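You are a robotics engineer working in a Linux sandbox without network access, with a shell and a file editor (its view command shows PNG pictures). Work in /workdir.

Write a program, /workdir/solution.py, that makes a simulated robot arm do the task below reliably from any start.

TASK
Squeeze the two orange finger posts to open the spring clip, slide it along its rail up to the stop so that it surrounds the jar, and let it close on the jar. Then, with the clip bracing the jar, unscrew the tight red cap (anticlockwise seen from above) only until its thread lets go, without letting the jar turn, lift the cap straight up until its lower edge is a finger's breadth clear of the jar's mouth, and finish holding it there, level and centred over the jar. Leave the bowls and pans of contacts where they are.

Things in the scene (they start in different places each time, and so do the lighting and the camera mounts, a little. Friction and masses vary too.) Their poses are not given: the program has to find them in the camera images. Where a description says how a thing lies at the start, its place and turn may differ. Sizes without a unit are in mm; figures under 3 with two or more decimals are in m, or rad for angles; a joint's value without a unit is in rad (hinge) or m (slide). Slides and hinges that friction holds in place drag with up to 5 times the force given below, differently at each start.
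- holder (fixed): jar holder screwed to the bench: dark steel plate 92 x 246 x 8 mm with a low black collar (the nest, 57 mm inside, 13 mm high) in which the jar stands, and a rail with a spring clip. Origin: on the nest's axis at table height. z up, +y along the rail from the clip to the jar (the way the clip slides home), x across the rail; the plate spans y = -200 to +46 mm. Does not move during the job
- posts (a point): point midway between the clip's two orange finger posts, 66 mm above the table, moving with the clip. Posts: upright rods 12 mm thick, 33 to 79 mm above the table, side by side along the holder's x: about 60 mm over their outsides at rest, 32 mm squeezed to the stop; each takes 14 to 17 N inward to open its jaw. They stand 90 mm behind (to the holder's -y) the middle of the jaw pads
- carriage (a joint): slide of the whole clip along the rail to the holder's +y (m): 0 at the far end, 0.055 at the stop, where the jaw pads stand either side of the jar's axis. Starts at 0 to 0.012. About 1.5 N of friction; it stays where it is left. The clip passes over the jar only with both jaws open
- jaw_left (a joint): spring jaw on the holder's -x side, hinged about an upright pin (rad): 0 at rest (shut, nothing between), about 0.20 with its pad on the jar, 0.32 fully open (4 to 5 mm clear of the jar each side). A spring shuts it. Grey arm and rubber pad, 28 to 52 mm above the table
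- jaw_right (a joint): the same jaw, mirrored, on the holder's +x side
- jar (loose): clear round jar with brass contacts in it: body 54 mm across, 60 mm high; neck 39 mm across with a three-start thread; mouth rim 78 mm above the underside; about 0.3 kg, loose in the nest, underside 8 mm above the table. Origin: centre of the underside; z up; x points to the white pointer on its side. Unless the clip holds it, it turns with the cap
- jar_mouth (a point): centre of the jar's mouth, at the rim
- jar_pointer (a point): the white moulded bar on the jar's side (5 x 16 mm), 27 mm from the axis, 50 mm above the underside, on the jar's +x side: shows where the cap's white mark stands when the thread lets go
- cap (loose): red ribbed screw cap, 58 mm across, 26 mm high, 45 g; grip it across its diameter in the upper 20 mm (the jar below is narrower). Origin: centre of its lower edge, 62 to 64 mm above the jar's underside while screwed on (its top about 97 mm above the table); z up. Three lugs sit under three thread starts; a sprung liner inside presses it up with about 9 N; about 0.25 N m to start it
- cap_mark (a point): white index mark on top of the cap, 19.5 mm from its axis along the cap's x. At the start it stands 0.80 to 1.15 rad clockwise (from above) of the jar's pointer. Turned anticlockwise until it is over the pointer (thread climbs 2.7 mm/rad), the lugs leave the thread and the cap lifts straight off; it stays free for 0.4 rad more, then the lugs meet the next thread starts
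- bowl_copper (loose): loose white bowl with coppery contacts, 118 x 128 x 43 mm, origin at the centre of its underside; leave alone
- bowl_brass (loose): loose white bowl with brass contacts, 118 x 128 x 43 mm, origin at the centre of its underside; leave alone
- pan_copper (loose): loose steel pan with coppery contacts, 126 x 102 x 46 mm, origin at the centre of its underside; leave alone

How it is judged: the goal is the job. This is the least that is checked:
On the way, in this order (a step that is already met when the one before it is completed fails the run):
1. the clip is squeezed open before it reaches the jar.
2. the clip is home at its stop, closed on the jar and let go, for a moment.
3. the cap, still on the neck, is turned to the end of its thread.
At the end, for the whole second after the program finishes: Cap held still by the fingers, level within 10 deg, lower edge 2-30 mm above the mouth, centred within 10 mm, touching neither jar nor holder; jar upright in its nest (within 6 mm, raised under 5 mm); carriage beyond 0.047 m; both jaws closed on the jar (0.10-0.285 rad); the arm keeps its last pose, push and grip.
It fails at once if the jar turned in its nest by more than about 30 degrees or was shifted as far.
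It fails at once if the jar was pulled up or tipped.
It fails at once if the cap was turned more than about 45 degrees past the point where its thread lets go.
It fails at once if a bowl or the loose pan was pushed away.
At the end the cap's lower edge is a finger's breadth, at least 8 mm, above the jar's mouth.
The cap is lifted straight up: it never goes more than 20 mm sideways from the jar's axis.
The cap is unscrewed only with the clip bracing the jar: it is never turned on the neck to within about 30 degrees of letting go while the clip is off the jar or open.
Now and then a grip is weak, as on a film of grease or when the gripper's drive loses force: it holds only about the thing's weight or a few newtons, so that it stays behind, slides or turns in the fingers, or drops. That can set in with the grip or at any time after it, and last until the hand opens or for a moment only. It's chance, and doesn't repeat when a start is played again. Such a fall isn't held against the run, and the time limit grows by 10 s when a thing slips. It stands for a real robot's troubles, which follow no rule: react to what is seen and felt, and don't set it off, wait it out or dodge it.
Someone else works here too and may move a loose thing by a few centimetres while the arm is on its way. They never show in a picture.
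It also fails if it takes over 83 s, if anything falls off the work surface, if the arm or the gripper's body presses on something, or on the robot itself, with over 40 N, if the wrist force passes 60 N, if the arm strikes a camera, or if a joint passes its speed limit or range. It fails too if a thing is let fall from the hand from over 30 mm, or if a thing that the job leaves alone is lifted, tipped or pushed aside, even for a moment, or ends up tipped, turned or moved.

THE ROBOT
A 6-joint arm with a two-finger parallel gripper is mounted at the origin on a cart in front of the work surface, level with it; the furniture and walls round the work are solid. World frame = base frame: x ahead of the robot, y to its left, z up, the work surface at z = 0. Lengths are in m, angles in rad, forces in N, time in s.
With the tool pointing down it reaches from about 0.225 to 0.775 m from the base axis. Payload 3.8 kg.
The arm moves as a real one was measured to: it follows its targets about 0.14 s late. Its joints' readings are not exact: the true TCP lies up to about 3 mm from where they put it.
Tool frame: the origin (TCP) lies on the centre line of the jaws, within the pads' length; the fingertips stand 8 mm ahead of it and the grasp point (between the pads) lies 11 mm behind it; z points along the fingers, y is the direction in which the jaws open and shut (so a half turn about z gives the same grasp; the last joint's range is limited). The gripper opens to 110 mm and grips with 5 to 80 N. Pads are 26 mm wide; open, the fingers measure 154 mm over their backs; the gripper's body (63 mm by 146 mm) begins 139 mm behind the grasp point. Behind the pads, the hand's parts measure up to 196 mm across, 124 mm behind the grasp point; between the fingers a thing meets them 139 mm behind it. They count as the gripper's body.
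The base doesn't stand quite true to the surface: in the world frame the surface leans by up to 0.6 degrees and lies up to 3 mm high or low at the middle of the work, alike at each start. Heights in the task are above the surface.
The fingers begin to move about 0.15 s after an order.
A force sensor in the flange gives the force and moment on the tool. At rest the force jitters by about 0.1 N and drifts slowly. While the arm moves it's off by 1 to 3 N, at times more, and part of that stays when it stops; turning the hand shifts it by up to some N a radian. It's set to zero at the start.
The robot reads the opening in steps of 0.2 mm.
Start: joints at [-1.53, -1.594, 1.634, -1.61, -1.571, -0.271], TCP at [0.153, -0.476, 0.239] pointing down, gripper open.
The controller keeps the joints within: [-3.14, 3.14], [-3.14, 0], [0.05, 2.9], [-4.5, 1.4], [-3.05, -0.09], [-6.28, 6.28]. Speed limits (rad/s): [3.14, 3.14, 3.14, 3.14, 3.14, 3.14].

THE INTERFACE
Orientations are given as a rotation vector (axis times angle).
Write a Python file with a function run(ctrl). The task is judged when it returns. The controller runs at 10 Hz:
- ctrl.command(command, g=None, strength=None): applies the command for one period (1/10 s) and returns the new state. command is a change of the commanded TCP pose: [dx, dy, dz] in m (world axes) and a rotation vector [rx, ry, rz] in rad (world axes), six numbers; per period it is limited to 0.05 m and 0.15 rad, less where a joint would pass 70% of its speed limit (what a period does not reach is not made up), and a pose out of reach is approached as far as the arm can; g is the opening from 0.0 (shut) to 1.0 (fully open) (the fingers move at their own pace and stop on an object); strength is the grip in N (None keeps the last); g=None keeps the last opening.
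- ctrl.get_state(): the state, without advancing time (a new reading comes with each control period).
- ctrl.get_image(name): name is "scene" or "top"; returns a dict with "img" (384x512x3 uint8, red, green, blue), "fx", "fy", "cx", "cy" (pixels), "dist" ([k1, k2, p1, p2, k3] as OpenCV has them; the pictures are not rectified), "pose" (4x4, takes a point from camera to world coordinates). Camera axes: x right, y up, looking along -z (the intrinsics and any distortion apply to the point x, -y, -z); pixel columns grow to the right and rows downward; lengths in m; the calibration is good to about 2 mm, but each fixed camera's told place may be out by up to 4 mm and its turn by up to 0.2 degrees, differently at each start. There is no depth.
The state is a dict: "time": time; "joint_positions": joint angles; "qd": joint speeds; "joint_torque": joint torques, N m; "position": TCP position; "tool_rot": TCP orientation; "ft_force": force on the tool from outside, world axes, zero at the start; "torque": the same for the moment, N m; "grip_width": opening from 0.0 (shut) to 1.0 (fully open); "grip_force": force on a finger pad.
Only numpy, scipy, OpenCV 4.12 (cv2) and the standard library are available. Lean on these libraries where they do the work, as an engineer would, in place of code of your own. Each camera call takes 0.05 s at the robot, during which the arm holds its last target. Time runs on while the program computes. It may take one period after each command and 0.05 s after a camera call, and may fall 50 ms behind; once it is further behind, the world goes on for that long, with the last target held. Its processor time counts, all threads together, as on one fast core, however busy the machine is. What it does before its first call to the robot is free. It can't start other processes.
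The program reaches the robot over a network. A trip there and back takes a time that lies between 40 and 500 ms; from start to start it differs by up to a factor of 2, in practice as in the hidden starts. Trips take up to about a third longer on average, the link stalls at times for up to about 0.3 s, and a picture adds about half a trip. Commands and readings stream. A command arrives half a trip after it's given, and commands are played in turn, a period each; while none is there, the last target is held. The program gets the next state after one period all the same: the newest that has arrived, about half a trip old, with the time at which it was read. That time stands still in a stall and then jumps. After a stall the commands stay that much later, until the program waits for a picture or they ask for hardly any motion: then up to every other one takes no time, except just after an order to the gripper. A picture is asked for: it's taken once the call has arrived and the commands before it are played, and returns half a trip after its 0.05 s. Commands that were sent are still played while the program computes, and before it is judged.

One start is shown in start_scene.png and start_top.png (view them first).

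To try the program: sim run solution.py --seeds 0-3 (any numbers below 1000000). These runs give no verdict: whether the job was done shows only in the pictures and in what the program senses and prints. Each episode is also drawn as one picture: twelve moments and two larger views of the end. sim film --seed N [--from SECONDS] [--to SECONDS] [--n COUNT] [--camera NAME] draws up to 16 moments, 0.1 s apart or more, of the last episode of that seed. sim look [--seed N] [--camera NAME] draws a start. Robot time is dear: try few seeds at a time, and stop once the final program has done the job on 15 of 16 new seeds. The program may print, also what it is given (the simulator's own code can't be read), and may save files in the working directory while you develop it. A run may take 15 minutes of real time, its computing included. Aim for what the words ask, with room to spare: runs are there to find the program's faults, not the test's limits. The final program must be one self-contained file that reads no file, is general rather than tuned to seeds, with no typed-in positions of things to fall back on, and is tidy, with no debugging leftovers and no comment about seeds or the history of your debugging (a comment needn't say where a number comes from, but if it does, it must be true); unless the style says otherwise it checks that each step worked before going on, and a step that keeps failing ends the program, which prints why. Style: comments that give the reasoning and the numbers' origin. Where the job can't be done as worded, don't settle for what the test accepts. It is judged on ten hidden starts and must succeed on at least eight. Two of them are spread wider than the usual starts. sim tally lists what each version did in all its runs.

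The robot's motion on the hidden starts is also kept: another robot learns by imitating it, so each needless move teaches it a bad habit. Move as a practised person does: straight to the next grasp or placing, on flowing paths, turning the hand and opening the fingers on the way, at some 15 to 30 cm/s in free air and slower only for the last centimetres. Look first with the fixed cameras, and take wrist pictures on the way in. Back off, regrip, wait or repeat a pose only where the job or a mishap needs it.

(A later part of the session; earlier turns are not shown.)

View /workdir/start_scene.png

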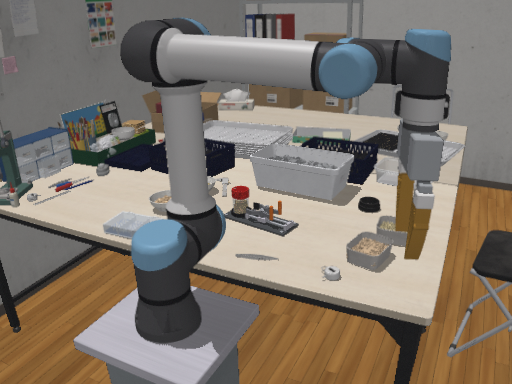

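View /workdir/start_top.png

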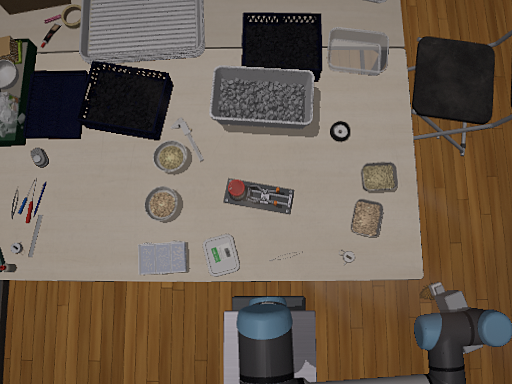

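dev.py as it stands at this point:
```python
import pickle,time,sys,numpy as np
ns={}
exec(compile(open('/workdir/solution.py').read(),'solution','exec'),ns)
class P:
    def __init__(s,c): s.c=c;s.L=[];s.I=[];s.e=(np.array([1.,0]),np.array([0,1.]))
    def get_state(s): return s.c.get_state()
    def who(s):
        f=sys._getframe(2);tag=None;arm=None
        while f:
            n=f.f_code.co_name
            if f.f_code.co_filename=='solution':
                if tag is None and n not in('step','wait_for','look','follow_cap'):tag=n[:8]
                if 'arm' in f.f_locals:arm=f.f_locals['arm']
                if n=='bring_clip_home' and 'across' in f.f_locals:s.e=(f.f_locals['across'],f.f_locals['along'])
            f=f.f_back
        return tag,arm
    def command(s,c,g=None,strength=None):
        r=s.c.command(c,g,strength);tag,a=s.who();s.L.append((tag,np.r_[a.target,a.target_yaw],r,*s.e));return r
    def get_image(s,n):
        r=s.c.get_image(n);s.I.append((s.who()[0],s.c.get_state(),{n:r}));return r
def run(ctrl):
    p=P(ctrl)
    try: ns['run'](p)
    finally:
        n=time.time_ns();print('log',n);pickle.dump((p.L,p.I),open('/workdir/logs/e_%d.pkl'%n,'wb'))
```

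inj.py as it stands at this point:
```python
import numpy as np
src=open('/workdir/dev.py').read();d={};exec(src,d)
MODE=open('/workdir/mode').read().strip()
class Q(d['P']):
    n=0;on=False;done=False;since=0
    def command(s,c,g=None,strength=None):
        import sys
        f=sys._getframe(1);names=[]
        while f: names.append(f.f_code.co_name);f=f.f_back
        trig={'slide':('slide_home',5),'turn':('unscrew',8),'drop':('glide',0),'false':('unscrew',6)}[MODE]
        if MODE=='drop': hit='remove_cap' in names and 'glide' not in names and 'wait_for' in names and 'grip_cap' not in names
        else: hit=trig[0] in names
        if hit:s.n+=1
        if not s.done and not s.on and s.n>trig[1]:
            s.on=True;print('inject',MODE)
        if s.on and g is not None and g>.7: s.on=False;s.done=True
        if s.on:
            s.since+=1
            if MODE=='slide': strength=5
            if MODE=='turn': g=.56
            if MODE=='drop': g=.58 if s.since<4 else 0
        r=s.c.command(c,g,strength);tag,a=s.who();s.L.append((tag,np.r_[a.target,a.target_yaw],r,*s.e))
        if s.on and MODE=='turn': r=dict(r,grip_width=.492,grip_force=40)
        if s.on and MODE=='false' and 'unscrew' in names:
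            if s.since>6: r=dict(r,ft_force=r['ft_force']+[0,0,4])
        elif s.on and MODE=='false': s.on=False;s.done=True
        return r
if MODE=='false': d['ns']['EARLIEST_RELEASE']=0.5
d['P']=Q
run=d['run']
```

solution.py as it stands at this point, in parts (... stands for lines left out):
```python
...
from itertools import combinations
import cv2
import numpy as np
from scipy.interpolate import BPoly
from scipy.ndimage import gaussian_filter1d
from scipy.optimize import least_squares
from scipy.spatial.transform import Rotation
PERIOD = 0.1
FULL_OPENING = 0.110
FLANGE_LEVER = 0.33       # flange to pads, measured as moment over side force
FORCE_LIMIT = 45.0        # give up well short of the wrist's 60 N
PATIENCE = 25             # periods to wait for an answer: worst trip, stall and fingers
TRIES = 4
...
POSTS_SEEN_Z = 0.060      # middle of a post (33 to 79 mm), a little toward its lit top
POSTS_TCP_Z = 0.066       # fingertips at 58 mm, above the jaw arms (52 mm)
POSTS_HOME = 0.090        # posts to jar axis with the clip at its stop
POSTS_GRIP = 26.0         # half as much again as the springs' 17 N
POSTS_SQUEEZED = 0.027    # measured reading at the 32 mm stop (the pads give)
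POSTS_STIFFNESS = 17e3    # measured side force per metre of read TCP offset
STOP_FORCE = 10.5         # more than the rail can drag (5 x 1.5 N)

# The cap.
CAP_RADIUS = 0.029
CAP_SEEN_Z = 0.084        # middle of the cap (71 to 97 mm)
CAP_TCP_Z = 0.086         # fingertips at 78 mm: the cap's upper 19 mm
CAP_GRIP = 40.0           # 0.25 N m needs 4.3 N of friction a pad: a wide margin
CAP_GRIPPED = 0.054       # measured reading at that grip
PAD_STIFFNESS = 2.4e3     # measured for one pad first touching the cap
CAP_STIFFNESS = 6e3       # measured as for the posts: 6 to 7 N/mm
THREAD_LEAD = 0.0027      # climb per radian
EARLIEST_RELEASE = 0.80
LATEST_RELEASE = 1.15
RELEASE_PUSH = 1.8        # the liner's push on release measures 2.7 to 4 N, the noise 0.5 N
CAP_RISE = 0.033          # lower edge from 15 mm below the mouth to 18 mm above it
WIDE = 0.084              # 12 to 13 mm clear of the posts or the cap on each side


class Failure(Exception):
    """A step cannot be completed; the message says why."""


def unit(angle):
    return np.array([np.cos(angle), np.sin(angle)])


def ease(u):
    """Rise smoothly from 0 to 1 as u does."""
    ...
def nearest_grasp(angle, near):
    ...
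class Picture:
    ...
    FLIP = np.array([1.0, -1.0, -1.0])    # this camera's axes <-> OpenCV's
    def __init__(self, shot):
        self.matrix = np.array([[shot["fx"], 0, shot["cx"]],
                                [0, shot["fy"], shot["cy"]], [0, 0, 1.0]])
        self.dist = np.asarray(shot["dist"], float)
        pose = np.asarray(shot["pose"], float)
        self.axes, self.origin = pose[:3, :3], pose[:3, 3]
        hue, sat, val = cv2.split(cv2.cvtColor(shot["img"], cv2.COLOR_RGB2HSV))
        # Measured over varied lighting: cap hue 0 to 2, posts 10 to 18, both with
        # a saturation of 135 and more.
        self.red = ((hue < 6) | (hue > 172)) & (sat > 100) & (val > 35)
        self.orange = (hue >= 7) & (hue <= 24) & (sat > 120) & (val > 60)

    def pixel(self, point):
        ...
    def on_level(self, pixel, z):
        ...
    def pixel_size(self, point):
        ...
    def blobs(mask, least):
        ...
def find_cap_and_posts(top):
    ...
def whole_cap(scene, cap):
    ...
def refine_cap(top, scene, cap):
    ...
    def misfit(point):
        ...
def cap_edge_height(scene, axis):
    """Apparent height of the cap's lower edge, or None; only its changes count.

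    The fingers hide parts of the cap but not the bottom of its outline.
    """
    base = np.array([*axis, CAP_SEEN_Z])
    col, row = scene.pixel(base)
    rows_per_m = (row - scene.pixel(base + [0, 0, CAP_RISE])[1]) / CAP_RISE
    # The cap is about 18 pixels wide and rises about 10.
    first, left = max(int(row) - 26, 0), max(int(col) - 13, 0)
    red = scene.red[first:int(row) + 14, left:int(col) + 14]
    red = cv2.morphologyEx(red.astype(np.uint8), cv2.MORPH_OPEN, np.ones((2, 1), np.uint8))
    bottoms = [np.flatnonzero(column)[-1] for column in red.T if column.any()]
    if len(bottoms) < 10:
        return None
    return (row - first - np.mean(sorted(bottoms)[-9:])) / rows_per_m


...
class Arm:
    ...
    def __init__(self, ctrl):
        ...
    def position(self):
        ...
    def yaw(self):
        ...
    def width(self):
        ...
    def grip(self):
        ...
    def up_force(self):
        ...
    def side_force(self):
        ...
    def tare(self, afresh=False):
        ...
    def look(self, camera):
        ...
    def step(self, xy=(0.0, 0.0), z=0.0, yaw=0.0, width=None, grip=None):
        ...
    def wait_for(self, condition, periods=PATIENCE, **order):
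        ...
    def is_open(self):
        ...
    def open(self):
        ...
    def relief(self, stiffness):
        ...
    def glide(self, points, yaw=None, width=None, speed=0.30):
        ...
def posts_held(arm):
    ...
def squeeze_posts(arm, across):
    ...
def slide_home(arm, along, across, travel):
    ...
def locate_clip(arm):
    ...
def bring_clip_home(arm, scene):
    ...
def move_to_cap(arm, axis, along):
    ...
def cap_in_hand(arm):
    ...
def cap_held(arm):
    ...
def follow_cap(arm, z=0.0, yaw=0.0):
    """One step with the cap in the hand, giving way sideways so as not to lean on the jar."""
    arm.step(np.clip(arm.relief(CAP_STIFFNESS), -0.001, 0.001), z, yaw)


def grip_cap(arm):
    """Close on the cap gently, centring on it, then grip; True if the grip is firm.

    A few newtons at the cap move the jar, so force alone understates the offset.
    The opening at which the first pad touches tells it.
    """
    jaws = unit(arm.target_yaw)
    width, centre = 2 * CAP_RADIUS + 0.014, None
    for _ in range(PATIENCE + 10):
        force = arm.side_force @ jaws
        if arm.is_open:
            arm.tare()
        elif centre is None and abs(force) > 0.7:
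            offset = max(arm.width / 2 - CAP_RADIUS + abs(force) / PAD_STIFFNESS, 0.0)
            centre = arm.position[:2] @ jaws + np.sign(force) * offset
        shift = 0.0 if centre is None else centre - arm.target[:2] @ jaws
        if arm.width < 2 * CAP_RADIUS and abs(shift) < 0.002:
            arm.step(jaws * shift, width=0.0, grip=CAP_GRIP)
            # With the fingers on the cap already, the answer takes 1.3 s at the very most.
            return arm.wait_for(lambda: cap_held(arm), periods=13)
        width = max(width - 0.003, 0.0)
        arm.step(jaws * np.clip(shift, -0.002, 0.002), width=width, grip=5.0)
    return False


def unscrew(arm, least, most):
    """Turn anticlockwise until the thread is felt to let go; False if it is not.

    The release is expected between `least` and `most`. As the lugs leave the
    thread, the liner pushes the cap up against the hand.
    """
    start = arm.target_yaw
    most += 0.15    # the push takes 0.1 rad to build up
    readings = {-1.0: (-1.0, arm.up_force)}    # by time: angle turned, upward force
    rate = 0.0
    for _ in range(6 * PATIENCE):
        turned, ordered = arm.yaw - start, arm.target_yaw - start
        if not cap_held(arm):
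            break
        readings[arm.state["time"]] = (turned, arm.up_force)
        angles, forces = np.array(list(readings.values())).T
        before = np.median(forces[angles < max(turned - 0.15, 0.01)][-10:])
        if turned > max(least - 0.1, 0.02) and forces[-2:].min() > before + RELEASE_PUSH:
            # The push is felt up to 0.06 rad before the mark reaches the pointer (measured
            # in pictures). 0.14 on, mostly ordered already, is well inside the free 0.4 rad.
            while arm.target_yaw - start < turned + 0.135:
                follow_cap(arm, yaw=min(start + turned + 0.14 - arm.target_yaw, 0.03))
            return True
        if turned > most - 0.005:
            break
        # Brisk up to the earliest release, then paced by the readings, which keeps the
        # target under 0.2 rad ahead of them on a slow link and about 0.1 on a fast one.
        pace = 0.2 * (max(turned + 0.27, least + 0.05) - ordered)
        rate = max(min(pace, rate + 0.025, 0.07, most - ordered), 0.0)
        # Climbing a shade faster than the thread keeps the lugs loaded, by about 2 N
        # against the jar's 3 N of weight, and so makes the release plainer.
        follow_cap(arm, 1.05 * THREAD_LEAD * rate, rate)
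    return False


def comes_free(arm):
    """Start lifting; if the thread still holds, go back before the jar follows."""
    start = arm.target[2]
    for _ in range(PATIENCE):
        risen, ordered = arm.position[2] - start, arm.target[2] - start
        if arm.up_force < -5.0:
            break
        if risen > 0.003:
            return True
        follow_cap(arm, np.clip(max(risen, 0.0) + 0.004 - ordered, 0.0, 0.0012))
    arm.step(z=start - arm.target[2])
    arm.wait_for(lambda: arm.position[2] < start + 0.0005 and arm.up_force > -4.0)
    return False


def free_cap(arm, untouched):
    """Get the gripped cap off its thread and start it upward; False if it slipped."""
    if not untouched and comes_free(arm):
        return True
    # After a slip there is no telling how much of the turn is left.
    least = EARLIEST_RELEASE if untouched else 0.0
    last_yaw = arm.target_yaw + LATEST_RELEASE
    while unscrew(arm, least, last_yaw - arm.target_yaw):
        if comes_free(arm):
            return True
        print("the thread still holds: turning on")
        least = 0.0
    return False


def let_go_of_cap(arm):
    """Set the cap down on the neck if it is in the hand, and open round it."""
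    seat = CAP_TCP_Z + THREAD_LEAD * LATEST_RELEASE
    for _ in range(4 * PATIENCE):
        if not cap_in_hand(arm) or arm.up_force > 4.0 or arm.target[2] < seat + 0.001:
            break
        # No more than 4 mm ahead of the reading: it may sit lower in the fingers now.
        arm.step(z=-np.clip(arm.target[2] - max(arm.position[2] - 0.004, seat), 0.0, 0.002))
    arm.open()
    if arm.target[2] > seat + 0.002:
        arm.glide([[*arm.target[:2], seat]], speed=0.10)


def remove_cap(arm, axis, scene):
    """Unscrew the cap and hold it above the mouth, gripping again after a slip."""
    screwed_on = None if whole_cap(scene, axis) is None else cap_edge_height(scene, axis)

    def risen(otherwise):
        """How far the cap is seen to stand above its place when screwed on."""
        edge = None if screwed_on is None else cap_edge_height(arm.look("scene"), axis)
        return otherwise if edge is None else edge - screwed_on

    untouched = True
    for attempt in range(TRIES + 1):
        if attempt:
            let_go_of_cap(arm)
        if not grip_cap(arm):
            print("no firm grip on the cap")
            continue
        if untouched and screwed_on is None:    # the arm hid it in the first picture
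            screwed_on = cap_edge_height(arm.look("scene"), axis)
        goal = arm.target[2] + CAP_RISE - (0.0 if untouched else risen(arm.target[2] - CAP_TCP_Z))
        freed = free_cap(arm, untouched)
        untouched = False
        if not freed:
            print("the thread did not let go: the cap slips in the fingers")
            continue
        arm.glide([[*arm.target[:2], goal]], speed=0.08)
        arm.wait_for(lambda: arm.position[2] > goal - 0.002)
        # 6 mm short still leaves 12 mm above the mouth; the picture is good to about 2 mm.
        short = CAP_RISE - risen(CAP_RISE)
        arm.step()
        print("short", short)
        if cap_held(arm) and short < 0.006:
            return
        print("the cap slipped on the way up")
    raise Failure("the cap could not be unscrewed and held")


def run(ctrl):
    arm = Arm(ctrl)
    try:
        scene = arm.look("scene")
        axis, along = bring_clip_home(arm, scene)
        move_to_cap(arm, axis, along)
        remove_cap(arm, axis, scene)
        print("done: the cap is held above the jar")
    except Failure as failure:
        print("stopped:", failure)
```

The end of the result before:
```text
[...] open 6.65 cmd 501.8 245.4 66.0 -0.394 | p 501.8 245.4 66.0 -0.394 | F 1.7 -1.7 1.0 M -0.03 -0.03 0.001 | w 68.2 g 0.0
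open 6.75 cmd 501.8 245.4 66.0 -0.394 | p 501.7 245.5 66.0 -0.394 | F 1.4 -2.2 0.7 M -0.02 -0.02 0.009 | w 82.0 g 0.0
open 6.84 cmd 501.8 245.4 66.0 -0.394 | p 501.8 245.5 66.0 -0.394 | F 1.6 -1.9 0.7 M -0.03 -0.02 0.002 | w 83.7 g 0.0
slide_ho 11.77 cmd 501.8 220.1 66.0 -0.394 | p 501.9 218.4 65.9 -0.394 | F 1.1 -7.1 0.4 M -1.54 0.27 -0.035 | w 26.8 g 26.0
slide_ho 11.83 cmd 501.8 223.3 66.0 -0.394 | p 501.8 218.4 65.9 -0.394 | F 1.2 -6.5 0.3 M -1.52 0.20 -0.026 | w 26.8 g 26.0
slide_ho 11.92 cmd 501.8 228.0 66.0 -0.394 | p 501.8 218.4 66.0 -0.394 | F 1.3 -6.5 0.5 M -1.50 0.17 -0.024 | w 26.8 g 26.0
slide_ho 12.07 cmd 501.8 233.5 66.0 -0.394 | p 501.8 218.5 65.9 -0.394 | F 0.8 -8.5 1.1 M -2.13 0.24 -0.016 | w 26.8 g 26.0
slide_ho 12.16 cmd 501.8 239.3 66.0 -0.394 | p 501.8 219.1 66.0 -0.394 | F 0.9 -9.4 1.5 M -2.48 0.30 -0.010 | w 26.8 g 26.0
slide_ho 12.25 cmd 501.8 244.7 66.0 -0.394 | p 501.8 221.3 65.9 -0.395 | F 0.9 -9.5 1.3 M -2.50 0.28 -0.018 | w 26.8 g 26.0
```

```bash
cd /workdir; python3 - <<'E'
s=open('solution.py').read()
def rep(a,b):
    global s
    assert s.count(a)==1,a
    s=s.replace(a,b)
def between(a,b,new):
    global s
    i=s.index(a);j=s.index(b,i) if b else len(s)
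    s=s[:i]+new+s[j:]
rep("CAP_TCP_Z = 0.086         # fingertips at 78 mm: the cap's upper 19 mm","CAP_TCP_Z = 0.085         # fingertips at 77 mm: the cap's upper 20 mm")
rep("(sat > 120)","(sat > 105)")
rep('''def unit(angle):''','''class Slip(Exception):
    """The grip on the cap did not hold; a fresh one may."""


def unit(angle):''')
rep('''    red = cv2.morphologyEx(red.astype(np.uint8), cv2.MORPH_OPEN, np.ones((2, 1), np.uint8))
''','''    _, labels, stats, _ = cv2.connectedComponentsWithStats(red.astype(np.uint8))
    red = red & (stats[labels, cv2.CC_STAT_AREA] >= 15)    # without stray specks
''')
rep('''    arm.step(np.clip(arm.relief(CAP_STIFFNESS), -0.001, 0.001), z, yaw)
''','''    arm.step(np.clip(arm.relief(CAP_STIFFNESS), -0.001, 0.001), z, yaw)
    if not cap_held(arm):
        raise Slip("the grip on the cap gave way")
''')
rep("then grip; True if the grip is firm.","then grip it firmly.")
rep('''            return arm.wait_for(lambda: cap_held(arm), periods=13)
''','''            if arm.wait_for(lambda: cap_held(arm), periods=13):
                return
            break
''')
rep('''width=width, grip=5.0)
    return False''','''width=width, grip=5.0)
    raise Slip("no firm grip on the cap")''')
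rep("until the thread is felt to let go; False if it is not.","until the thread is felt to let go.")
rep('''        if not cap_held(arm):
            break
        readings''','''        readings''')
rep('''arm.target_yaw, 0.03))
            return True''','''arm.target_yaw, 0.03))
            return''')
between('''        follow_cap(arm, 1.05''',"def run(ctrl)",'''        follow_cap(arm, 1.05 * THREAD_LEAD * rate, rate)
    raise Slip("the thread did not let go, so the cap turned in the fingers")


def comes_free(arm):
    """Start lifting; if the thread still holds, go back before the jar follows.

    Pulling on a threaded cap measures 5 N/mm, and the clip holds the jar down with
    about 20 N, so the target stays within 2 mm of the reading.
    """
    start = arm.target[2]
    for _ in range(PATIENCE):
        risen, ordered = arm.position[2] - start, arm.target[2] - start
        if arm.up_force < -5.0:
            break
        if risen > 0.0018:
            return True
        follow_cap(arm, np.clip(max(risen, 0.0) + 0.002 - ordered, 0.0, 0.001))
    arm.step(z=start - arm.target[2])
    arm.wait_for(lambda: arm.position[2] < start + 0.0004 and arm.up_force > -3.0)
    return False


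def free_cap(arm, untouched):
    """Get the gripped cap off its thread and start it upward."""
    # After a slip there is no telling how much of the turn is left, if any.
    if not untouched and comes_free(arm):
        return
    last_yaw = arm.target_yaw + LATEST_RELEASE
    unscrew(arm, EARLIEST_RELEASE if untouched else 0.0, LATEST_RELEASE)
    while not comes_free(arm):
        print("the thread still holds: turning on")
        unscrew(arm, 0.0, last_yaw - arm.target_yaw)


def let_go_of_cap(arm):
    """Set the cap down on the neck if it is in the hand, and open round it."""
    neck = CAP_TCP_Z + THREAD_LEAD * LATEST_RELEASE
    for _ in range(4 * PATIENCE):
        if not cap_in_hand(arm) or arm.up_force > 4.0 or arm.target[2] < neck + 0.002:
            break
        # No more than 4 mm ahead of the reading: it may sit lower in the fingers now.
        arm.step(z=-np.clip(arm.target[2] - max(arm.position[2] - 0.004, neck), 0.0, 0.002))
    arm.open()
    # Halfway up the thread's climb suits the cap however far it has been turned.
    again = (CAP_TCP_Z + neck) / 2
    if arm.target[2] > again + 0.001:
        arm.glide([[*arm.target[:2], again]], speed=0.10)


def remove_cap(arm, axis, scene):
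    """Unscrew the cap and hold it above the mouth, gripping again after a slip."""
    screwed_on = None if whole_cap(scene, axis) is None else cap_edge_height(scene, axis)

    def risen(if_hidden):
        """How far the cap is seen to stand above its place when screwed on."""
        edge = None if screwed_on is None else cap_edge_height(arm.look("scene"), axis)
        return if_hidden if edge is None else edge - screwed_on

    untouched = True
    for attempt in range(CAP_TRIES):
        if attempt:
            let_go_of_cap(arm)
        try:
            grip_cap(arm)
            if untouched and screwed_on is None:    # the arm hid it in the first picture
                screwed_on = cap_edge_height(arm.look("scene"), axis)
            goal = arm.target[2] + CAP_RISE - (0.0 if untouched else risen(0.003))
            first_turn, untouched = untouched, False
            free_cap(arm, first_turn)
            arm.glide([[*arm.target[:2], goal]], speed=0.08)
            arm.wait_for(lambda: arm.position[2] > goal - 0.002)
            # 6 mm short still leaves 12 mm above the mouth; the picture is good to 2 or 3 mm.
            high_enough = risen(CAP_RISE) > CAP_RISE - 0.006
            arm.step()
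            if not (high_enough and cap_held(arm)):
                raise Slip("the cap slipped on the way up")
            return
        except Slip as slip:
            print(slip)
    raise Failure("the cap could not be unscrewed and held")


''')
rep("TRIES = 4\n","TRIES = 4\nCAP_TRIES = 6             # some 10 s each at worst, which fits the 83 s\n")
open('solution.py','w').write(s)
E
cat solution.py; python3 -m pyflakes solution.py; awk 'length>100' solution.py
```

```bash
cd /workdir; python3 - <<'E'
s=open('inj.py').read()
s=s.replace("'false':('unscrew',6)}","'false':('unscrew',6),'sag':('glide',0)}").replace("if MODE=='drop': hit=","if MODE in('drop','sag'): hit=")
s=s.replace("        if s.on and MODE=='turn':","        if s.on and MODE=='sag': r=dict(r,grip_force=6)\n        if s.on and MODE=='turn':")
open('inj.py','w').write(s)
E
for p in turn:11 sag:12; do echo ${p%:*} > mode; sim run inj.py --seeds ${p#*:} | grep -v drawn; done; sim run dev.py --seeds 13-16 | grep -v drawn; python3 plot.py 6
```

View /workdir/pics/plot.png

```text
"""Brace a jar with its spring clip, unscrew the cap and hold it above the mouth.

The fixed cameras place the holder to about 5 mm. That is enough to get the
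fingers round things; the last millimetres, the rail's stop and the end of the
thread are felt. Readings come up to about a second after the order they answer,
so every correction is worked out from the pose in the same reading, and every
search lets the target lead that pose by a bounded amount only.

Units: m, rad, N, s. "Measured" numbers come from trial runs on this robot, the
sizes from the task's description.
"""
from itertools import combinations

import cv2
import numpy as np
from scipy.interpolate import BPoly
from scipy.ndimage import gaussian_filter1d
from scipy.optimize import least_squares
from scipy.spatial.transform import Rotation

PERIOD = 0.1
FULL_OPENING = 0.110
FLANGE_LEVER = 0.33       # flange to pads, measured as moment over side force
FORCE_LIMIT = 45.0        # give up well short of the wrist's 60 N
PATIENCE = 25             # periods to wait for an answer: worst trip, stall and fingers
TRIES = 4
CAP_TRIES = 6             # some 10 s each at worst, which fits the 83 s

# The clip.
POSTS_SEEN_Z = 0.060      # middle of a post (33 to 79 mm), a little toward its lit top
POSTS_TCP_Z = 0.066       # fingertips at 58 mm, above the jaw arms (52 mm)
POSTS_HOME = 0.090        # posts to jar axis with the clip at its stop
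POSTS_GRIP = 26.0         # half as much again as the springs' 17 N
POSTS_SQUEEZED = 0.027    # measured reading at the 32 mm stop (the pads give)
POSTS_STIFFNESS = 17e3    # measured side force per metre of read TCP offset
STOP_FORCE = 10.5         # more than the rail can drag (5 x 1.5 N)

# The cap.
CAP_RADIUS = 0.029
CAP_SEEN_Z = 0.084        # middle of the cap (71 to 97 mm)
CAP_TCP_Z = 0.085         # fingertips at 77 mm: the cap's upper 20 mm
CAP_GRIP = 40.0           # 0.25 N m needs 4.3 N of friction a pad: a wide margin
CAP_GRIPPED = 0.054       # measured reading at that grip
PAD_STIFFNESS = 2.4e3     # measured for one pad first touching the cap
CAP_STIFFNESS = 6e3       # measured as for the posts: 6 to 7 N/mm
THREAD_LEAD = 0.0027      # climb per radian
EARLIEST_RELEASE = 0.80
LATEST_RELEASE = 1.15
RELEASE_PUSH = 1.8        # the liner's push on release measures 2.7 to 4 N, the noise 0.5 N
CAP_RISE = 0.033          # lower edge from 15 mm below the mouth to 18 mm above it

WIDE = 0.084              # 12 to 13 mm clear of the posts or the cap on each side


class Failure(Exception):
    """A step cannot be completed; the message says why."""


class Slip(Exception):
    """The grip on the cap did not hold; a fresh one may."""


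def unit(angle):
    return np.array([np.cos(angle), np.sin(angle)])


def ease(u):
    """Rise smoothly from 0 to 1 as u does."""
    u = np.clip(u, 0.0, 1.0)
    return u * u * (3 - 2 * u)


def nearest_grasp(angle, near):
    """The jaw direction closest to `near`; a half turn gives the same grasp."""
    return near + (angle - near + np.pi / 2) % np.pi - np.pi / 2


# ---------------------------------------------------------------- seeing

class Picture:
    """One calibrated picture."""

    FLIP = np.array([1.0, -1.0, -1.0])    # this camera's axes <-> OpenCV's

    def __init__(self, shot):
        self.matrix = np.array([[shot["fx"], 0, shot["cx"]],
                                [0, shot["fy"], shot["cy"]], [0, 0, 1.0]])
        self.dist = np.asarray(shot["dist"], float)
        pose = np.asarray(shot["pose"], float)
        self.axes, self.origin = pose[:3, :3], pose[:3, 3]
        hue, sat, val = cv2.split(cv2.cvtColor(shot["img"], cv2.COLOR_RGB2HSV))
        # Measured over varied lighting: cap hue 0 to 2, posts 10 to 18, both with
        # a saturation of 135 and more.
        self.red = ((hue < 6) | (hue > 172)) & (sat > 100) & (val > 35)
        self.orange = (hue >= 7) & (hue <= 24) & (sat > 105) & (val > 60)

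    def pixel(self, point):
        local = (np.asarray(point) - self.origin) @ self.axes * self.FLIP
        return cv2.projectPoints(local[None], np.zeros(3), np.zeros(3),
                                 self.matrix, self.dist)[0].ravel()

    def on_level(self, pixel, z):
        """Where a pixel's ray meets height z, as x and y."""
        x, y = cv2.undistortPoints(np.array([[pixel]], float), self.matrix, self.dist).ravel()
        ray = self.axes @ (np.array([x, y, 1.0]) * self.FLIP)
        return (self.origin + ray * (z - self.origin[2]) / ray[2])[:2]

    def pixel_size(self, point):
        return -((np.asarray(point) - self.origin) @ self.axes)[2] / self.matrix[0, 0]

    @staticmethod
    def blobs(mask, least):
        """(centroid, width, height, area) of each patch of at least `least` pixels."""
        _, _, stats, centres = cv2.connectedComponentsWithStats(mask.astype(np.uint8))
        return [(c, *s[2:]) for c, s in zip(centres[1:], stats[1:]) if s[4] >= least]


def find_cap_and_posts(top):
    """The cap's centre and the posts' midpoint in the top picture, or None.

    The bench has other red and orange things on it, so the three are found
    together: a cap-sized disc with two small spots squarely behind it.
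    """
    spots = [top.on_level(c, POSTS_SEEN_Z)
             for c, w, h, _ in top.blobs(top.orange, 4) if max(w, h) <= 9]
    found = []
    for centre, w, h, area in top.blobs(top.red, 100):
        cap = top.on_level(centre, CAP_SEEN_Z)
        across = 2 * CAP_RADIUS / top.pixel_size([*cap, CAP_SEEN_Z])
        if not (0.7 < area / (np.pi * across ** 2 / 4) < 1.5 and max(w, h) < 1.4 * across):
            continue
        # 90 mm (clip home) to 145 mm (far end) from the cap, with room for error.
        near = [s for s in spots if 0.080 < np.linalg.norm(s - cap) < 0.160]
        for a, b in combinations(near, 2):
            skew = abs(np.linalg.norm(a - cap) - np.linalg.norm(b - cap))
            # The posts' axes are 48 mm apart at rest and 30 mm on the jar.
            if 0.022 < np.linalg.norm(a - b) < 0.056 and skew < 0.010:
                found.append((skew, cap, (a + b) / 2))
    return min(found, key=lambda f: f[0])[1:] if found else None


def whole_cap(scene, cap):
    """The cap's centroid in the scene picture, or None if the arm hides part of it."""
    guess = np.array([*cap, CAP_SEEN_Z])
    across = 2 * CAP_RADIUS / scene.pixel_size(guess)
    for centre, w, h, area in scene.blobs(scene.red, 60):
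        if (np.linalg.norm(centre - scene.pixel(guess)) < 7
                and abs(w - across) < 1.5 and area > 0.7 * w * h):
            return centre
    return None


def refine_cap(top, scene, cap):
    """Average the two cameras' independent errors, if both see the whole cap."""
    seen = whole_cap(scene, cap)
    if seen is None:
        return cap
    guess = np.array([*cap, CAP_SEEN_Z])
    views = [(top, top.pixel(guess)), (scene, seen)]

    def misfit(point):
        # A ray is good to about 3.5 mm out here, the bench's height to about 2 mm.
        rays = [(p.pixel(point) - uv) * p.pixel_size(point) / 0.0035 for p, uv in views]
        return np.r_[np.concatenate(rays), (point[2] - CAP_SEEN_Z) / 0.002]

    return least_squares(misfit, guess, x_scale=1e-3).x[:2]


def cap_edge_height(scene, axis):
    """Apparent height of the cap's lower edge, or None; only its changes count.

    The fingers hide parts of the cap but not the bottom of its outline.
    """
    base = np.array([*axis, CAP_SEEN_Z])
    col, row = scene.pixel(base)
    rows_per_m = (row - scene.pixel(base + [0, 0, CAP_RISE])[1]) / CAP_RISE
    # The cap is about 18 pixels wide and rises about 10.
    first, left = max(int(row) - 26, 0), max(int(col) - 13, 0)
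    red = scene.red[first:int(row) + 14, left:int(col) + 14]
    _, labels, stats, _ = cv2.connectedComponentsWithStats(red.astype(np.uint8))
    red = red & (stats[labels, cv2.CC_STAT_AREA] >= 15)    # without stray specks
    bottoms = [np.flatnonzero(column)[-1] for column in red.T if column.any()]
    if len(bottoms) < 10:
        return None
    return (row - first - np.mean(sorted(bottoms)[-9:])) / rows_per_m


# ---------------------------------------------------------------- moving

class Arm:
    """The arm with its tool pointing down; `yaw` is the direction the jaws move in."""

    def __init__(self, ctrl):
        self.ctrl = ctrl
        self.state = ctrl.get_state()
        self.target = self.position.copy()
        self.target_yaw = 0.0
        self.target_yaw = self.yaw
        self.zeros = [(self.target_yaw, np.zeros(3))]    # (yaw, moment read in free air)
        self.up_zero = 0.0

    @property
    def position(self):
        return np.asarray(self.state["position"], float)

    @property
    def yaw(self):
        jaws = Rotation.from_rotvec(self.state["tool_rot"]).apply([0, 1, 0])
        return nearest_grasp(np.arctan2(jaws[1], jaws[0]), self.target_yaw)

    @property
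    def width(self):
        return self.state["grip_width"] * FULL_OPENING

    @property
    def grip(self):
        return self.state["grip_force"]

    @property
    def up_force(self):
        return self.state["ft_force"][2] - self.up_zero

    @property
    def side_force(self):
        """Level force on the pads, from the moments: ten times steadier than read directly."""
        # The sensor's zero shifts with the hand's yaw, measured about linearly.
        (first_yaw, first), (last_yaw, last) = self.zeros[0], self.zeros[-1]
        share = 0.0
        if abs(last_yaw - first_yaw) > 1.0:
            share = np.clip((self.yaw - last_yaw) / (first_yaw - last_yaw), 0.0, 1.0)
        mx, my, _ = self.state["torque"] - (last + share * (first - last))
        return np.array([-my, mx]) / FLANGE_LEVER

    def tare(self, afresh=False):
        """Take this reading as free air; `afresh` forgets the zeros at other yaws."""
        kept = [] if afresh else self.zeros[:1]
        self.zeros = kept + [(self.yaw, np.array(self.state["torque"], float))]
        self.up_zero = self.state["ft_force"][2]

    def look(self, camera):
        return Picture(self.ctrl.get_image(camera))

    def step(self, xy=(0.0, 0.0), z=0.0, yaw=0.0, width=None, grip=None):
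        """Move the target by so much, for one period."""
        self.target = self.target + [*xy, z]
        self.target_yaw += yaw
        opening = None if width is None else width / FULL_OPENING
        self.state = self.ctrl.command([*xy, z, 0.0, 0.0, yaw], opening, grip)
        if np.linalg.norm(self.state["ft_force"]) > FORCE_LIMIT:
            self.ctrl.command([*(self.position - self.target), 0.0, 0.0, 0.0])
            raise Failure("the hand ran into something")

    def wait_for(self, condition, periods=PATIENCE, **order):
        """Hold still until a reading meets the condition; say whether one did."""
        for _ in range(periods):
            self.step(**order)
            if condition():
                return True
        return False

    @property
    def is_open(self):
        return self.width > WIDE - 0.002

    def open(self):
        if not self.wait_for(lambda: self.is_open, width=WIDE):
            raise Failure("the fingers do not open")

    def relief(self, stiffness):
        """The level step from the target to where the side force would vanish."""
        return self.position[:2] + self.side_force / stiffness - self.target[:2]

    def glide(self, points, yaw=None, width=None, speed=0.30):
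        """Follow the Bezier curve from here through the control points, slowing at its end."""
        curve = BPoly(np.array([self.target, *points])[:, None, :], [0, 1])(np.linspace(0, 1, 200))
        along = np.r_[0, np.cumsum(np.linalg.norm(np.diff(curve, axis=0), axis=1))]
        middle = (along[1:] + along[:-1]) / 2
        # Speed up at 0.8 m/s2 and brake at 0.35: 8 cm/s a centimetre from the goal.
        pace = np.minimum(speed, np.sqrt(np.minimum(1.6 * middle, 0.7 * (along[-1] - middle))))
        times = np.r_[0, np.cumsum(np.diff(along) / np.maximum(pace, 1e-3))]
        start_yaw = self.target_yaw
        turn = 0.0 if yaw is None else yaw - start_yaw
        # An eased turn peaks at 1.5 times its mean; keep that under the 0.15 rad a period.
        count = int(np.ceil(max(times[-1] / PERIOD, 1.5 * abs(turn) / 0.135, 2)))
        shares = np.arange(1, count + 1) / count
        path = np.column_stack([np.interp(shares * times[-1], times, c) for c in curve.T])
        for share, point in zip(shares, path):
            move = point - self.target
            self.step(move[:2], move[2], start_yaw + turn * ease(share) - self.target_yaw, width)


# ---------------------------------------------------------------- the clip

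def posts_held(arm):
    """Both posts are between the pads, within 2 mm each of their stops."""
    return -0.005 < arm.width - POSTS_SQUEEZED < 0.004


def squeeze_posts(arm, across):
    """Squeeze both jaws fully open, centring the hand on the clip by feel."""
    feeble = 0
    for _ in range(2 * PATIENCE):
        shift = 0.0
        if arm.is_open:
            arm.tare(afresh=True)
        elif arm.grip < 0.8 * POSTS_GRIP:
            feeble += 1
        else:
            force = arm.side_force @ across
            if abs(force) < 12.0 and posts_held(arm):
                return True
            shift = arm.relief(POSTS_STIFFNESS) @ across
            if abs(force) >= 12.0:
                # Only one post is on its stop: the width left over is twice the offset.
                shift += np.sign(force) * max(arm.width - POSTS_SQUEEZED, 0.0) / 2
        # The fingers close in 0.3 s; after 1 s without force they will not get there.
        if feeble > 10 or arm.width < POSTS_SQUEEZED / 2:
            break
        arm.step(across * np.clip(shift, -0.003, 0.003), width=0.0, grip=POSTS_GRIP)
    return False


def slide_home(arm, along, across, travel):
    """Push the open clip along the rail; True once it is felt against the stop."""
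    start = arm.target[:2] @ along
    # Aiming 2 mm past the stop presses on it with about 12 N (measured 5.5 N/mm).
    stroke = max(travel, 0.0) + 0.002
    count = 4 + int(stroke / 0.006)
    for i in range(1, count + 2 * PATIENCE):
        ordered = arm.target[:2] @ along - start
        reached = arm.position[:2] @ along - start
        if not posts_held(arm) or reached > travel + 0.010:
            return False
        if -arm.side_force @ along > STOP_FORCE and reached > travel - 0.006:
            return True
        if i <= count:
            push = stroke * ease(i / count) - ordered
        else:
            push = np.clip(reached + 0.003 - ordered, 0.0, 0.001)
        arm.step(along * push + across * np.clip(arm.relief(POSTS_STIFFNESS) @ across, -0.001, 0.001))
    return False


def locate_clip(arm):
    """The top picture, and the cap and the posts in it."""
    for _ in range(TRIES):
        top = arm.look("top")
        found = find_cap_and_posts(top)
        if found:
            return top, *found
    raise Failure("the cap and the clip's posts are not to be seen")


def bring_clip_home(arm, scene):
    """Slide the open clip round the jar; return the jar's axis and the rail's direction."""
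    top, cap, posts = locate_clip(arm)
    along = (cap - posts) / np.linalg.norm(cap - posts)
    across = np.array([along[1], -along[0]])
    yaw = nearest_grasp(np.arctan2(across[1], across[0]), arm.target_yaw)
    axis = refine_cap(top, scene, cap)
    came_from = arm.target[:2]

    for _ in range(TRIES):
        behind = (cap - posts) @ along
        grasp = axis - along * behind
        # The curve is within 5 mm of the upright before the tips pass the posts' tops.
        arm.glide([[*grasp, 0.19], [*grasp, 0.14], [*grasp, POSTS_TCP_Z]], yaw, WIDE)
        squeezed = squeeze_posts(arm, across)
        if not squeezed and arm.width > POSTS_SQUEEZED:
            print("the posts did not give: gripping again")
            arm.open()
            squeezed = squeeze_posts(arm, across)
        if squeezed and slide_home(arm, along, across, behind - POSTS_HOME):
            # The hand now stands on the rail's centre line, which runs through the jar.
            return axis + across * ((arm.target[:2] - axis) @ across), along

        print("lost the clip: looking where it stands")
        arm.open()
        # 16 cm back the way it came, the wrist no longer hides the posts from above.
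        here = arm.target[:2]
        aside = grasp + 0.16 * (came_from - grasp) / np.linalg.norm(came_from - grasp)
        arm.glide([[*here, 0.14], [*here, 0.16], [*aside, 0.16]])
        _, cap, posts = locate_clip(arm)
    raise Failure("the clip could not be brought to its stop")


def move_to_cap(arm, axis, along):
    """Let the clip close on the jar and arc over to the cap."""
    # Ease the jaws onto the jar, which they meet with the posts 42 mm over their outsides.
    for width in (0.036, 0.046, WIDE):
        arm.step(width=width)
    # Winding up a quarter turn clockwise sets the jaws along the rail, the one
    # direction in which the jar's place has not been felt yet.
    yaw = nearest_grasp(np.arctan2(along[1], along[0]), arm.target_yaw - np.pi / 2)
    arm.glide([[*arm.target[:2], 0.145], [*axis, 0.155], [*axis, CAP_TCP_Z]], yaw)


# ---------------------------------------------------------------- the cap

def cap_in_hand(arm):
    return abs(arm.width - CAP_GRIPPED) < 0.006


def cap_held(arm):
    return cap_in_hand(arm) and arm.grip > CAP_GRIP / 2


def follow_cap(arm, z=0.0, yaw=0.0):
    """One step with the cap in the hand, giving way sideways so as not to lean on the jar."""
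    arm.step(np.clip(arm.relief(CAP_STIFFNESS), -0.001, 0.001), z, yaw)
    if not cap_held(arm):
        raise Slip("the grip on the cap gave way")


def grip_cap(arm):
    """Close on the cap gently, centring on it, then grip it firmly.

    A few newtons at the cap move the jar, so force alone understates the offset.
    The opening at which the first pad touches tells it.
    """
    jaws = unit(arm.target_yaw)
    width, centre = 2 * CAP_RADIUS + 0.014, None
    for _ in range(PATIENCE + 10):
        force = arm.side_force @ jaws
        if arm.is_open:
            arm.tare()
        elif centre is None and abs(force) > 0.7:
            offset = max(arm.width / 2 - CAP_RADIUS + abs(force) / PAD_STIFFNESS, 0.0)
            centre = arm.position[:2] @ jaws + np.sign(force) * offset
        shift = 0.0 if centre is None else centre - arm.target[:2] @ jaws
        if arm.width < 2 * CAP_RADIUS and abs(shift) < 0.002:
            arm.step(jaws * shift, width=0.0, grip=CAP_GRIP)
            # With the fingers on the cap already, the answer takes 1.3 s at the very most.
            if arm.wait_for(lambda: cap_held(arm), periods=13):
                return
            break
        width = max(width - 0.003, 0.0)
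        arm.step(jaws * np.clip(shift, -0.002, 0.002), width=width, grip=5.0)
    raise Slip("no firm grip on the cap")


def unscrew(arm, least, most):
    """Turn anticlockwise until the thread is felt to let go.

    The release is expected between `least` and `most`. As the lugs leave the
    thread, the liner pushes the cap up against the hand.
    """
    start = arm.target_yaw
    most += 0.15    # the push takes 0.1 rad to build up
    readings = {-1.0: (-1.0, arm.up_force)}    # by time: angle turned, upward force
    rate = 0.0
    for _ in range(6 * PATIENCE):
        turned, ordered = arm.yaw - start, arm.target_yaw - start
        readings[arm.state["time"]] = (turned, arm.up_force)
        angles, forces = np.array(list(readings.values())).T
        before = np.median(forces[angles < max(turned - 0.15, 0.01)][-10:])
        if turned > max(least - 0.1, 0.02) and forces[-2:].min() > before + RELEASE_PUSH:
            # The push is felt up to 0.06 rad before the mark reaches the pointer (measured
            # in pictures). 0.14 on, mostly ordered already, is well inside the free 0.4 rad.
            while arm.target_yaw - start < turned + 0.135:
                follow_cap(arm, yaw=min(start + turned + 0.14 - arm.target_yaw, 0.03))
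            return
        if turned > most - 0.005:
            break
        # Brisk up to the earliest release, then paced by the readings, which keeps the
        # target under 0.2 rad ahead of them on a slow link and about 0.1 on a fast one.
        pace = 0.2 * (max(turned + 0.27, least + 0.05) - ordered)
        rate = max(min(pace, rate + 0.025, 0.07, most - ordered), 0.0)
        # Climbing a shade faster than the thread keeps the lugs loaded, by about 2 N
        # against the jar's 3 N of weight, and so makes the release plainer.
        follow_cap(arm, 1.05 * THREAD_LEAD * rate, rate)
    raise Slip("the thread did not let go, so the cap turned in the fingers")


def comes_free(arm):
    """Start lifting; if the thread still holds, go back before the jar follows.

    Pulling on a threaded cap measures 5 N/mm, and the clip holds the jar down with
    about 20 N, so the target stays within 2 mm of the reading.
    """
    start = arm.target[2]
    for _ in range(PATIENCE):
        risen, ordered = arm.position[2] - start, arm.target[2] - start
        if arm.up_force < -5.0:
            break
        if risen > 0.0018:
            return True
        follow_cap(arm, np.clip(max(risen, 0.0) + 0.002 - ordered, 0.0, 0.001))
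    arm.step(z=start - arm.target[2])
    arm.wait_for(lambda: arm.position[2] < start + 0.0004 and arm.up_force > -3.0)
    return False


def free_cap(arm, untouched):
    """Get the gripped cap off its thread and start it upward."""
    # After a slip there is no telling how much of the turn is left, if any.
    if not untouched and comes_free(arm):
        return
    last_yaw = arm.target_yaw + LATEST_RELEASE
    unscrew(arm, EARLIEST_RELEASE if untouched else 0.0, LATEST_RELEASE)
    while not comes_free(arm):
        print("the thread still holds: turning on")
        unscrew(arm, 0.0, last_yaw - arm.target_yaw)


def let_go_of_cap(arm):
    """Set the cap down on the neck if it is in the hand, and open round it."""
    neck = CAP_TCP_Z + THREAD_LEAD * LATEST_RELEASE
    for _ in range(4 * PATIENCE):
        if not cap_in_hand(arm) or arm.up_force > 4.0 or arm.target[2] < neck + 0.002:
            break
        # No more than 4 mm ahead of the reading: it may sit lower in the fingers now.
        arm.step(z=-np.clip(arm.target[2] - max(arm.position[2] - 0.004, neck), 0.0, 0.002))
    arm.open()
    # Halfway up the thread's climb suits the cap however far it has been turned.
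    again = (CAP_TCP_Z + neck) / 2
    if arm.target[2] > again + 0.001:
        arm.glide([[*arm.target[:2], again]], speed=0.10)


def remove_cap(arm, axis, scene):
    """Unscrew the cap and hold it above the mouth, gripping again after a slip."""
    screwed_on = None if whole_cap(scene, axis) is None else cap_edge_height(scene, axis)

    def risen(if_hidden):
        """How far the cap is seen to stand above its place when screwed on."""
        edge = None if screwed_on is None else cap_edge_height(arm.look("scene"), axis)
        return if_hidden if edge is None else edge - screwed_on

    untouched = True
    for attempt in range(CAP_TRIES):
        if attempt:
            let_go_of_cap(arm)
        try:
            grip_cap(arm)
            if untouched and screwed_on is None:    # the arm hid it in the first picture
                screwed_on = cap_edge_height(arm.look("scene"), axis)
            goal = arm.target[2] + CAP_RISE - (0.0 if untouched else risen(0.003))
            first_turn, untouched = untouched, False
            free_cap(arm, first_turn)
            arm.glide([[*arm.target[:2], goal]], speed=0.08)
            arm.wait_for(lambda: arm.position[2] > goal - 0.002)
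            # 6 mm short still leaves 12 mm above the mouth; the picture is good to 2 or 3 mm.
            high_enough = risen(CAP_RISE) > CAP_RISE - 0.006
            arm.step()
            if not (high_enough and cap_held(arm)):
                raise Slip("the cap slipped on the way up")
            return
        except Slip as slip:
            print(slip)
    raise Failure("the cap could not be unscrewed and held")


def run(ctrl):
    arm = Arm(ctrl)
    try:
        scene = arm.look("scene")
        axis, along = bring_clip_home(arm, scene)
        move_to_cap(arm, axis, along)
        remove_cap(arm, axis, scene)
        print("done: the cap is held above the jar")
    except Failure as failure:
        print("stopped:", failure)
solution.py:17:1: 'scipy.ndimage.gaussian_filter1d' imported but unused
        arm.step(along * push + across * np.clip(arm.relief(POSTS_STIFFNESS) @ across, -0.001, 0.001))
```

```text
seed 11: ran (26.32 s)
  peaks (forces smoothed over 0.04 s; joint_speed as a share of its limit): {'wrist_N': 26.22, 'joint_speed': 0.46}
  printed:
    inject turn
    the thread did not let go, so the cap turned in the fingers
    done: the cap is held above the jar
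    log 1799224507268360772
1 run
seed 12: ran (24.25 s)
  peaks (forces smoothed over 0.04 s; joint_speed as a share of its limit): {'wrist_N': 26.99, 'joint_speed': 0.47}
  printed:
    inject sag
    the cap slipped on the way up
    done: the cap is held above the jar
    log 1799224588578118625
1 run
seed 13: ran (19.54 s)
  peaks (forces smoothed over 0.04 s; joint_speed as a share of its limit): {'wrist_N': 21.87, 'joint_speed': 0.47}
  printed:
    no firm grip on the cap
    done: the cap is held above the jar
    log 1799224659854131003
seed 14: ran (29.5 s)
  peaks (forces smoothed over 0.04 s; joint_speed as a share of its limit): {'wrist_N': 16.77, 'joint_speed': 0.47}
  printed:
    the grip on the cap gave way
    no firm grip on the cap
    no firm grip on the cap
    done: the cap is held above the jar
    log 1799224682731596411
seed 15: ran (16.52 s)
  peaks (forces smoothed over 0.04 s; joint_speed as a share of its limit): {'wrist_N': 23.86, 'joint_speed': 0.47}
  printed:
    done: the cap is held above the jar
    log 1799224655818795691
seed 16: ran (15.04 s)
  peaks (forces smoothed over 0.04 s; joint_speed as a share of its limit): {'wrist_N': 21.74, 'joint_speed': 0.47}
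  printed:
    done: the cap is held above the jar
    log 1799224659147465529
4 run
360772 turn 1.30 felt 1.30 grip shift [-0.1  5.3] end shift [0.  5.1]
118625 turn 1.07 felt 0.96 grip shift [-0.1 -0. ] end shift [-0.1 -0.1]
795691 turn 0.92 felt 0.78 grip shift [0.  0.5] end shift [-0.1  1.2]
465529 turn 0.99 felt 0.85 grip shift [0.  4.2] end shift [0.1 3. ]
131003 turn 0.92 felt 0.78 grip shift [-0.   0.1] end shift [0.2 0.2]
596411 turn 1.39 felt 1.25 grip shift [-0.4 -2.3] end shift [-0.4 -2.4]
```

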